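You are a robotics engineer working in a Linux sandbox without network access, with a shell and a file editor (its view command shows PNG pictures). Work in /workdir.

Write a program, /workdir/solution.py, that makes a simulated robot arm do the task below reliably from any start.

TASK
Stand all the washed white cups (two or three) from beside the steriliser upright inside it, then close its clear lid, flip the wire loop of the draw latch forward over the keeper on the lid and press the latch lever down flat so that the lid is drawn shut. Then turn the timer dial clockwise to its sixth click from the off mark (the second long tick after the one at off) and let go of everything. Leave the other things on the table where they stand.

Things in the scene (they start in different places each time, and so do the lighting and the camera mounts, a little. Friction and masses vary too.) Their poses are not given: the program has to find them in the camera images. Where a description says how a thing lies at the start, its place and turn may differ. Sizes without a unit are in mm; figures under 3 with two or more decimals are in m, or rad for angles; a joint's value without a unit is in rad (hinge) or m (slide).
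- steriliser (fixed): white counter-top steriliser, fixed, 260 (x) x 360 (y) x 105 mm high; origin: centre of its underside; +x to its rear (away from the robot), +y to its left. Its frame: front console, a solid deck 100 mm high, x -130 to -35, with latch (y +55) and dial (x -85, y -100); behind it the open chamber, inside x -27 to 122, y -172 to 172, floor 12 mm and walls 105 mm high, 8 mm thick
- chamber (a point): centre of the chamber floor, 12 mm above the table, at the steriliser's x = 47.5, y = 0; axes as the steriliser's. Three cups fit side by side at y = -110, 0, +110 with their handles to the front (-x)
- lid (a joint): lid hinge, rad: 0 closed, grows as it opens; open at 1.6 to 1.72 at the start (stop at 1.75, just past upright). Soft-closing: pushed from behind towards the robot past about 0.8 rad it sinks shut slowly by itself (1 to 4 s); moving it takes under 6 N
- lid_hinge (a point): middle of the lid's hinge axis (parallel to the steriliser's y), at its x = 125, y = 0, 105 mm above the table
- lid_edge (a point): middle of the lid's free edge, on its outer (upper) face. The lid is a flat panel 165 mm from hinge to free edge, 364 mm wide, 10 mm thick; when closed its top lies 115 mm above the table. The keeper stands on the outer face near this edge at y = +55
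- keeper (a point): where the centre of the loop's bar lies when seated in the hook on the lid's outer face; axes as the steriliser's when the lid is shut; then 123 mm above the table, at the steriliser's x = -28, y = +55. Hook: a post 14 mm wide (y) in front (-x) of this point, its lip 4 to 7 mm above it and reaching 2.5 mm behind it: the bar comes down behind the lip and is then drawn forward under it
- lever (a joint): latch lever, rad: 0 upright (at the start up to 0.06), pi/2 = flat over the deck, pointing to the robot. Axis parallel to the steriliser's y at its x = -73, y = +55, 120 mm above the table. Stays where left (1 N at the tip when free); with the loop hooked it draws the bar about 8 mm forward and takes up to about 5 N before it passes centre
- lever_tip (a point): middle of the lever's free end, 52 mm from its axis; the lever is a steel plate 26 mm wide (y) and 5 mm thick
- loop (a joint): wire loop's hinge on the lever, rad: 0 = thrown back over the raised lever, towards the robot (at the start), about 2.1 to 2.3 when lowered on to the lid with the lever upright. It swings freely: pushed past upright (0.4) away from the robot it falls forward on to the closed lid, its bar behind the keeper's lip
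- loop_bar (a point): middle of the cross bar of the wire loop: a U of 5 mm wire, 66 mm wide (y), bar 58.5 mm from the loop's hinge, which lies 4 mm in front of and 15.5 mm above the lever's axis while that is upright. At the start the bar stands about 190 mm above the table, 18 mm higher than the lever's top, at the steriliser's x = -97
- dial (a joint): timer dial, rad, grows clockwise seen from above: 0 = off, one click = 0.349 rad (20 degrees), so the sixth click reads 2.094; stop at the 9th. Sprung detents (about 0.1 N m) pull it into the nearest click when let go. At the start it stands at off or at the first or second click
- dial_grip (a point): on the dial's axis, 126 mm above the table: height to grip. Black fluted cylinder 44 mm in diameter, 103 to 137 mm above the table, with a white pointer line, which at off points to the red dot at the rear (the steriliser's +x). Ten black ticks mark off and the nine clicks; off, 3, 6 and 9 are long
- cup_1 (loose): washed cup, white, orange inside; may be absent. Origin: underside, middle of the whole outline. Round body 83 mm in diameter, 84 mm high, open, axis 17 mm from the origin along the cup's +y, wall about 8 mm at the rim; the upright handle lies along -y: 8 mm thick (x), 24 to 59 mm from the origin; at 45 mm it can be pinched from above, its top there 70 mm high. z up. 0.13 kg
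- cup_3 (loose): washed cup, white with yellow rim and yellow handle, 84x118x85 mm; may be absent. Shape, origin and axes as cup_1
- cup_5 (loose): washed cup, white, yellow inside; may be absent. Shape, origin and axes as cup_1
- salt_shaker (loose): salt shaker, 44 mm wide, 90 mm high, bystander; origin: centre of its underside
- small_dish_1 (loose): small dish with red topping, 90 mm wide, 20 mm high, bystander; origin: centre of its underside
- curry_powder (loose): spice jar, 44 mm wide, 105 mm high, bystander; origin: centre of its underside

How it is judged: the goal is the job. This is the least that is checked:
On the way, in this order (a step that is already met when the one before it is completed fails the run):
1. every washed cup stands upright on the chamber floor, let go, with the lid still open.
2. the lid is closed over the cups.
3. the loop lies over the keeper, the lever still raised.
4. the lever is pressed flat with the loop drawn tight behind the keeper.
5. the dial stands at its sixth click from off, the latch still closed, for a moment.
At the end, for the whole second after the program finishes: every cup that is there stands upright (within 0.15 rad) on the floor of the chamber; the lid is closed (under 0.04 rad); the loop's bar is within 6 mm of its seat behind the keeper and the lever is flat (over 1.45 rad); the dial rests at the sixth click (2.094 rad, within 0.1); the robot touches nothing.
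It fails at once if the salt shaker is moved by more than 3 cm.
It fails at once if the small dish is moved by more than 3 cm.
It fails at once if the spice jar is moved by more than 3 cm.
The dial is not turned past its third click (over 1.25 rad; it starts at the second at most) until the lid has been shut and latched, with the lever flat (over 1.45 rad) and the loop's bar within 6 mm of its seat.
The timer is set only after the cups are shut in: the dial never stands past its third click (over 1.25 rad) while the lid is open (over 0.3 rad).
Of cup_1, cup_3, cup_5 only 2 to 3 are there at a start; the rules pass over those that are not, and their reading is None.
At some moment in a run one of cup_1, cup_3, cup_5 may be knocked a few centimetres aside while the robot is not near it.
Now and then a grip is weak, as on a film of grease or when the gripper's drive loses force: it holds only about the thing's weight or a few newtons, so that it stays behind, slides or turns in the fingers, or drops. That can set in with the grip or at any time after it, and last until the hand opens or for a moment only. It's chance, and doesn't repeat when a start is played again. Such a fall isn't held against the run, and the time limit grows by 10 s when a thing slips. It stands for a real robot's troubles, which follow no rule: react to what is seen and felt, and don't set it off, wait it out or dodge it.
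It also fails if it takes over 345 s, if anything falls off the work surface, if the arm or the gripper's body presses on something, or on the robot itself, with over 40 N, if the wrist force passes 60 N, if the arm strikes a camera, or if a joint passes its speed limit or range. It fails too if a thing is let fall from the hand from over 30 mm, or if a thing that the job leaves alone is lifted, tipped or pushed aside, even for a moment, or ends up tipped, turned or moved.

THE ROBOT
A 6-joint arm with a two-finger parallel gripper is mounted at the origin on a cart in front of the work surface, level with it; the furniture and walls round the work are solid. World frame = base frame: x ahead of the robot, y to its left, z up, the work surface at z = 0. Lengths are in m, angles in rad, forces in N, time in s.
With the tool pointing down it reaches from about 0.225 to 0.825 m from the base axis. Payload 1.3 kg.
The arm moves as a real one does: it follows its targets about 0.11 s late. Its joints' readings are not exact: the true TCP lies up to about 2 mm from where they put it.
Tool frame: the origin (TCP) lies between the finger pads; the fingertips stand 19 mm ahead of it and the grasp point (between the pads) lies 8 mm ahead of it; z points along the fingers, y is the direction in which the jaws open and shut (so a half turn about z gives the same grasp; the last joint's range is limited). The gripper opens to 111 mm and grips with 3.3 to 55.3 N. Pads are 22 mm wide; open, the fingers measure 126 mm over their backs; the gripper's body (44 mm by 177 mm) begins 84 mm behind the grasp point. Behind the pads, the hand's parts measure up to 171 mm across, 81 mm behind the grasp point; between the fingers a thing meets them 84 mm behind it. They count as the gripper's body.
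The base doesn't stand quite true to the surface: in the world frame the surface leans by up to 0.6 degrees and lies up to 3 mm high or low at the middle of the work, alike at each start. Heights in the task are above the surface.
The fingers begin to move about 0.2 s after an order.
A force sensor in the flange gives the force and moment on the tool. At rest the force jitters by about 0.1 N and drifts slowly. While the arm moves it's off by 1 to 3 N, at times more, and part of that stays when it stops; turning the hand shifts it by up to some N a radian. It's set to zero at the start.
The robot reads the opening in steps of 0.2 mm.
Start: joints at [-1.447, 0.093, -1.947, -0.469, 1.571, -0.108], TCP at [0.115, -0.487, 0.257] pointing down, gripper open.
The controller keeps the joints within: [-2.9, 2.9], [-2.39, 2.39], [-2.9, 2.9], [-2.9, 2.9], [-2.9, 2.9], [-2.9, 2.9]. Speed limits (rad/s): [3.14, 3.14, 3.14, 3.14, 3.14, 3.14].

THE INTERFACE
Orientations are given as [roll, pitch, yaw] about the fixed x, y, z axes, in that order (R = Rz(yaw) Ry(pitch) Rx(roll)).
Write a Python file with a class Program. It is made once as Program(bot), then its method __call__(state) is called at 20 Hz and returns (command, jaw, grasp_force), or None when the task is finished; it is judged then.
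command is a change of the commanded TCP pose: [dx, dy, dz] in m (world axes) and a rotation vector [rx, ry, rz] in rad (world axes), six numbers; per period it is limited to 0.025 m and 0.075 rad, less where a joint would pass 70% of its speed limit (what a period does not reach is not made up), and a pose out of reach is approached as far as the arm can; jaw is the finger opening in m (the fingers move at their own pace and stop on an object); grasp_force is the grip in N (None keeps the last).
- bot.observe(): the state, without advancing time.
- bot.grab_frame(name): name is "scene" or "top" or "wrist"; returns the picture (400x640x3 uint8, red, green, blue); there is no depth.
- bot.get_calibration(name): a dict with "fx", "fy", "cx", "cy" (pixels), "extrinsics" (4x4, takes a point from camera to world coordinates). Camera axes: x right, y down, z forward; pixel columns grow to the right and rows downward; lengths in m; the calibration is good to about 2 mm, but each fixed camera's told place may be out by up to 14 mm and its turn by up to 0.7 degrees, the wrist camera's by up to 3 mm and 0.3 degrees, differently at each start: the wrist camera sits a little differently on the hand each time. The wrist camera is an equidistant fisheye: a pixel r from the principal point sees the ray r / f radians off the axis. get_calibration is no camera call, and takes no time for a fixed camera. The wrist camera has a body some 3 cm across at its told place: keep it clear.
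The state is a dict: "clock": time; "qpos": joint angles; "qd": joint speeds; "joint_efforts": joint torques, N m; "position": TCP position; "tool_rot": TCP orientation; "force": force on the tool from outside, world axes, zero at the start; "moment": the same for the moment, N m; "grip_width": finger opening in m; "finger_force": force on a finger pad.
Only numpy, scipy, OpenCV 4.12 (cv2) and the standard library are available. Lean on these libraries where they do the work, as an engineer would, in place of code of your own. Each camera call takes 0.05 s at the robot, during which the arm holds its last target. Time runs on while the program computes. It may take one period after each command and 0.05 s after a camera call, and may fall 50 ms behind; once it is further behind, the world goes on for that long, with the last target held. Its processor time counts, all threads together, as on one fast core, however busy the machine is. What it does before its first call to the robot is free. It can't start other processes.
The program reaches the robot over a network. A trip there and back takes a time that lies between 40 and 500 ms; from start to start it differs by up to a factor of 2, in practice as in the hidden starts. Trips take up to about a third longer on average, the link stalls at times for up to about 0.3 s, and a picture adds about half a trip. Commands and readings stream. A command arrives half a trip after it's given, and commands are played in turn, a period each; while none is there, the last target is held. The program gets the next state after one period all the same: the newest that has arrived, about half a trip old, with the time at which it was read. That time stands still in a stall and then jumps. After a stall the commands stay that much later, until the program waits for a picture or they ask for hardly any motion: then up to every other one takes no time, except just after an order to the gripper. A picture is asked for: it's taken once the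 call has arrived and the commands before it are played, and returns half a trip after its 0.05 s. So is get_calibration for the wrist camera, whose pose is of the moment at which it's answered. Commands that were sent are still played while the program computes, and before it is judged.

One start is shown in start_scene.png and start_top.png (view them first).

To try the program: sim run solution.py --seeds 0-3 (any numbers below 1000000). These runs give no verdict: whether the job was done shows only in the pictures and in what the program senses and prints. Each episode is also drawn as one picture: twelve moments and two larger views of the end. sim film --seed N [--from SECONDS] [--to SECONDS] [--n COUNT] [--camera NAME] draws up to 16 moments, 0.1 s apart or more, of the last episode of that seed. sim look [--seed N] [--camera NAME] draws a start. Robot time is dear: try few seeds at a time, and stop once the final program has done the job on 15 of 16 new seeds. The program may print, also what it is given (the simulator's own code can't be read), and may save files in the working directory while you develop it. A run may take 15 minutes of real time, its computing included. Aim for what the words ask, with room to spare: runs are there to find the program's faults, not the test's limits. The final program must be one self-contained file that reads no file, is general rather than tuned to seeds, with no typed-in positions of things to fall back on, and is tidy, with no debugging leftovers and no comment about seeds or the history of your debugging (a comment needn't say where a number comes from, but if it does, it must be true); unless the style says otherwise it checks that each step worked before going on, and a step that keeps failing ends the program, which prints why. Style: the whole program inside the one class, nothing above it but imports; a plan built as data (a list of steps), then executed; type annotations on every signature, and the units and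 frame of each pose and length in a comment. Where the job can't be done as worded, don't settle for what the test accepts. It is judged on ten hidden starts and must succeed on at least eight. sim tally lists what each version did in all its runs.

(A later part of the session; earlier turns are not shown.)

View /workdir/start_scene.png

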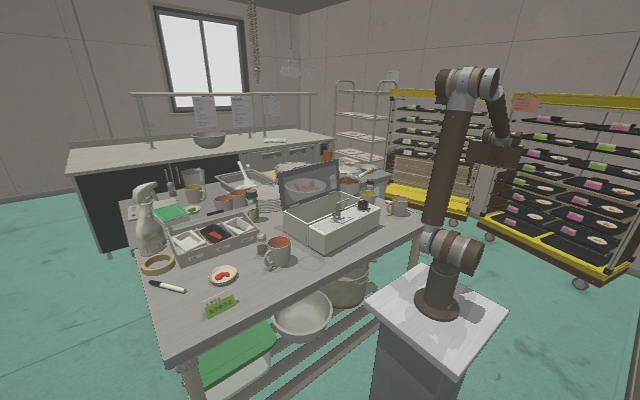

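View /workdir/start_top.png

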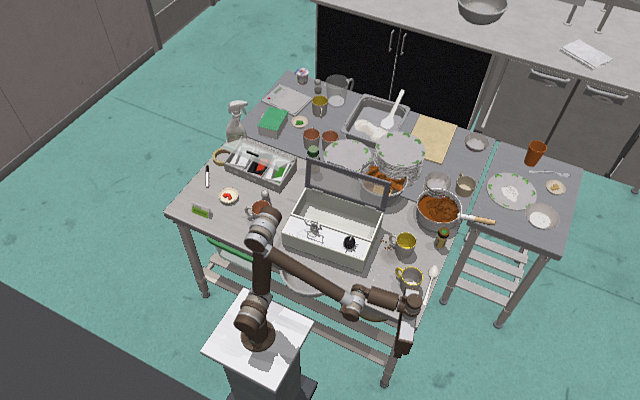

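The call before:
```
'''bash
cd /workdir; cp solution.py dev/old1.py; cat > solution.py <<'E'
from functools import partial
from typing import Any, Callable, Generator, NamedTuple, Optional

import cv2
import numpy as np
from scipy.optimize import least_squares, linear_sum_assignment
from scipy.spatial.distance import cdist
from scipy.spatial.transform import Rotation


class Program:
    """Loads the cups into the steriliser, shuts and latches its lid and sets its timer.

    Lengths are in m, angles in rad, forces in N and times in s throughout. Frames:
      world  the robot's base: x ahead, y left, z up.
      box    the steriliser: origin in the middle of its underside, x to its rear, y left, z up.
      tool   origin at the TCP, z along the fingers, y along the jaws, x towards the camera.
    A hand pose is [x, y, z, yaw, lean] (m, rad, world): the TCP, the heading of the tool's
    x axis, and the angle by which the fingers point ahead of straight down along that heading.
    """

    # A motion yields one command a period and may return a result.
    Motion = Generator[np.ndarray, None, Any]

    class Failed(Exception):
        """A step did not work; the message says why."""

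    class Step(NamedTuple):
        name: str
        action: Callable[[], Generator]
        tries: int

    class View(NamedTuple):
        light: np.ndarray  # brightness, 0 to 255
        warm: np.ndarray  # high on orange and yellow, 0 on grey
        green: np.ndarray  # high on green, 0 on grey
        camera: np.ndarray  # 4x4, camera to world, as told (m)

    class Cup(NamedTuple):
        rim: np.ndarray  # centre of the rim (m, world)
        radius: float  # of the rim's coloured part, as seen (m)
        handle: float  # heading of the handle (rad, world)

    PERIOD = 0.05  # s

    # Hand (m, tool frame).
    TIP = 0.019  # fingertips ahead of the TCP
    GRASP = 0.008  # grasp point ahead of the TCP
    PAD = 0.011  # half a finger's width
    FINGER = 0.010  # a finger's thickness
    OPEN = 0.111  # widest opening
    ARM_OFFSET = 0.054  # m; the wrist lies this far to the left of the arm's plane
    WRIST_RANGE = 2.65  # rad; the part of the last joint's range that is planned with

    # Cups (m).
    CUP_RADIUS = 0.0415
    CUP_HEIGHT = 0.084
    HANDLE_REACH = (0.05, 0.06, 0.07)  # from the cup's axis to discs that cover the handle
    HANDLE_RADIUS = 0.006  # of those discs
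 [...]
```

```text
d/b_07016.pkl qmax [1.5 0.7 2.4 1.5 1.8 1.3] {('load/place/set_down/release/set_jaw', 40): 5.8, ('load/place/set_down/release/set_jaw', 75): 6.3, ('load/place/set_down/release/set_jaw', 105): 5.9}
d/b_22312.pkl qmax [1.5 0.7 2.5 1.7 1.7 1.3] {('load/place/set_down/release/set_jaw', 65): 6.3}
d/b_23705.pkl qmax [1.5 0.8 2.4 1.4 1.8 1.1] {('load/place/carry/move', 30): 23.6, ('load/place/carry/move', 35): 22.5, ('load/place/set_down/release/set_jaw', 65): 5.5}
d/b_50040.pkl qmax [1.5 0.7 2.3 1.3 1.8 1.4] {('load/place/carry/move', 30): 26.1, ('load/place/set_down/release/set_jaw', 40): 6.2, ('load/place/set_down/release/set_jaw', 95): 5.6}
d/b_67011.pkl qmax [1.5 0.7 2.4 1.5 1.8 1.3] {('load/place/set_down/release/set_jaw', 40): 6.2, ('load/place/set_down/release/set_jaw', 75): 5.7}
d/b_81131.pkl qmax [1.5 0.8 2.4 1.5 1.8 1.2] {('load/place/set_down/release/set_jaw', 35): 6.6, ('load/place/set_down/release/set_jaw', 65): 5.8}
  weak (84.6, 11.5) (91.3, 11.5)
seed 2: ran (121.82 s, 2.05 s of it while the program computed)
  peaks (forces smoothed over 0.04 s; joint_speed as a share of its limit): {'wrist_N': 15.17, 'joint_speed': 0.36}
  printed:
    25 grasp [-0.1895  0.2876] handle 1.50 yaw 1.50 gap 0.092
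    37 spot [0.031 0.108] 0.0
    53 grasp [ 0.1128 -0.4047] handle 1.50 yaw -1.64 gap 0.047
    66 spot [ 0.061 -0.108] 0.0
    final [array([ 0.0607, -0.1101]), array([0.0133, 0.1283])] box [ 0.5439  0.051  -0.0045] -0.12 jars [array([ 0.658, -0.448]), array([0.568, 0.388]), array([ 0.664, -0.468])]
    Done after 120 s: 2 cups shut in, timer set.
    tag 23705
seed 5: ran (157.0 s, 3.41 s of it while the program computed)
  peaks (forces smoothed over 0.04 s; joint_speed as a share of its limit): {'wrist_N': 14.92, 'joint_speed': 0.42}
  printed:
    24 grasp [-0.1175  0.3258] handle 1.68 yaw 1.68 gap 0.033
    37 spot [0.031 0.108] 0.0
    57 grasp [-0.0068 -0.2972] handle 1.29 yaw -1.85 gap 0.055
    70 spot [ 0.061 -0.108] 0.0
    86 grasp [-0.1187 -0.4128] handle 1.12 yaw -2.02 gap 0.197
    100 spot [ 0.046 -0.015] -0.8
    final [array([ 0.0455, -0.0136]), array([ 0.0606, -0.1066]), array([0.0456, 0.0758])] box [ 0.5497  0.0317 -0.0056] -0.06 jars [array([ 0.682, -0.434]), array([0.554, 0.408]), array([0.632, 0.362])]
    Done after 156 s: 3 cups shut in, timer set.
    tag 50040
seed 8: ran (136.07 s, 2.02 s of it while the program computed)
  peaks (forces smoothed over 0.04 s; joint_speed as a share of its limit): {'wrist_N': 14.15, 'joint_speed': 0.37}
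  printed:
    27 grasp [-0.009   0.4658] handle 1.54 yaw 1.54 gap 0.051
    39 spot [0.031 0.108] 0.0
    57 grasp [-0.1946 -0.1826] handle 1.40 yaw 1.20 gap 0.020
    71 spot [ 0.031 -0.108] 0.0
    final [array([0.0307, 0.1077]), array([ 0.0315, -0.1088])] box [ 0.558  -0.044  -0.0045] 0.09 jars [array([ 0.672, -0.43 ]), array([0.552, 0.326]), array([0.632, 0.36 ])]
    Done after 134 s: 2 cups shut in, timer set.
    tag 63117
seed 9: ran (175.33 s, 3.68 s of it while the program computed)
  peaks (forces smoothed over 0.04 s; joint_speed as a share of its limit): {'wrist_N': 20.72, 'joint_speed': 0.4}
  printed:
    19 s: try 1 to find the steriliser and the cups: the steriliser's edges do not fit its shape.
    41 grasp [-0.0927  0.2492] handle 1.40 yaw 1.40 gap 0.035
    53 spot [0.031 0.108] 0.0
    72 grasp [-0.1754 -0.2763] handle 2.06 yaw -1.08 gap 0.059
    84 spot [ 0.061 -0.108] 0.0
    101 grasp [-0.0018 -0.3844] handle 1.33 yaw -1.82 gap 0.054
    116 spot [0.061 0.   ] 0.0
    final [array([0.0615, 0.0002]), array([ 0.0624, -0.1083]), array([0.0325, 0.1113])] box [ 0.5303  0.0176 -0.0039] 0.12 jars [array([ 0.662, -0.456]), array([0.568, 0.428]), array([0.644, 0.334])]
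    Done after 174 s: 3 cups shut in, timer set.
    tag 23168
seed 10: ran (178.65 s, 2.89 s of it while the program computed)
  peaks (forces smoothed over 0.04 s; joint_speed as a share of its limit): {'wrist_N': 15.95, 'joint_speed': 0.41}
  printed:
    25 grasp [-0.1462  0.3354] handle 1.57 yaw 1.57 gap 0.073
    39 s: try 1 to load the first cup: the grip on the cup is weak.
    50 grasp [ 0.1416 -0.2885] handle 1.71 yaw -1.43 gap 0.057
    61 spot [ 0.061 -0.108] 0.0
    77 grasp [-0.1452  0.3265] handle 1.61 yaw 1.61 gap 0.075
    90 spot [0.031 0.108] 0.0
    107 grasp [-0.1032 -0.3061] handle 1.43 yaw -1.71 gap 0.103
    120 spot [ 0.061 -0.   ] 0.0
    final [array([0.0605, 0.0012]), array([ 0.0583, -0.1069]), array([0.0312, 0.1111])] box [ 0.5537  0.0207 -0.0053] 0.0 jars [array([ 0.684, -0.438]), array([0.55 , 0.402]), array([0.658, 0.27 ])]
    Done after 177 s: 3 cups shut in, timer set.
    tag 17270
seed 11: ran (161.9 s, 2.48 s of it while the program computed)
  peaks (forces smoothed over 0.04 s; joint_speed as a share of its limit): {'wrist_N': 15.06, 'joint_speed': 0.37}
  printed:
    26 grasp [-0.1513  0.3485] handle 1.50 yaw 1.50 gap 0.050
    38 spot [0.031 0.108] 0.0
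    58 grasp [ 0.1803 -0.2634] handle 1.61 yaw -1.54 gap 0.034
    72 spot [ 0.061 -0.108] 0.0
    89 grasp [-0.0999 -0.3818] handle 1.29 yaw -1.85 gap 0.177
    103 spot [0.061 0.   ] 0.0
    final [array([0.0599, 0.0001]), array([ 0.0592, -0.1063]), array([0.0287, 0.1094])] box [ 0.5452  0.0426 -0.0047] -0.14 jars [array([ 0.668, -0.45 ]), array([0.57 , 0.378]), array([0.642, 0.334])]
    Done after 160 s: 3 cups shut in, timer set.
    tag 86688
seed 2 drawn, picture: /workdir/pics/film_18_2.png
seed 5 drawn, picture: /workdir/pics/film_18_5.png
seed 8 drawn, picture: /workdir/pics/film_18_8.png
seed 9 drawn, picture: /workdir/pics/film_18_9.png
seed 10 drawn, picture: /workdir/pics/film_18_10.png
seed 11 drawn, picture: /workdir/pics/film_18_11.png
6 run
d/c_17270.pkl qmax [1.5 0.9 2.3 1.4 1.8 1.1] {('load/pick/release/set_jaw', 35): 5.9, ('load/place/set_down/set_down/release/set_jaw', 95): 6.0}
   [(33.3, 'hold', None, 0.079588, 20.0), (146.9, 'lid', 0.0002499999999999951), (147.9, 'lid', 0.0002499999999999951), (163.9, 'dial', 1.0669615649691735), (175.3, 'dial', 5.987252932289219)]
d/c_23168.pkl qmax [1.5 0.8 2.4 1.6 1.8 1.2] {('load/place/set_down/set_down/release/set_jaw', 55): 6.0}
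   [(143.5, 'lid', -0.004000000000000036), (144.6, 'lid', -0.0037500000000000124), (161.0, 'dial', 2.0074402598573866), (171.8, 'dial', 5.945005101175179)]
d/c_23705.pkl qmax [1.5 0.8 2.4 1.4 1.8 1.1] {('load/place/set_down/set_down/release/set_jaw', 40): 5.9, ('load/place/set_down/set_down/release/set_jaw', 70): 5.6}
   [(91.4, 'lid', 0.0), (92.4, 'lid', 0.0), (108.4, 'dial', 1.9962365520946899), (118.5, 'dial', 5.980256281175559)]
d/c_50040.pkl qmax [1.5 0.7 2.3 1.4 1.8 1.4] {('load/place/set_down/set_down/release/set_jaw', 45): 5.6}
   [(126.2, 'lid', 0.0012499999999999436), (127.1, 'lid', 0.001249999999999944), (142.6, 'dial', 1.0321249703038693), (153.7, 'dial', 5.9517408302812065)]
d/c_63117.pkl qmax [1.5 0.7 2.3 1.4 1.8 2. ] {('load/place/set_down/set_down/release/set_jaw', 40): 5.7}
   [(100.0, 'lid', 0.0010000000000000445), (101.0, 'lid', 0.0010000000000000445), (117.3, 'dial', 0.03369958508584755), (132.5, 'dial', 5.985240680267125)]
d/c_86688.pkl qmax [1.5 0.9 2.4 1.4 1.8 1.2] {('load/place/set_down/set_down/release/set_jaw', 105): 6.3}
   [(129.5, 'lid', 0.0007500000000000366), (130.5, 'lid', 0.0007500000000000366), (146.8, 'dial', 0.99637958387287), (158.3, 'dial', 5.982202037981807)]
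```

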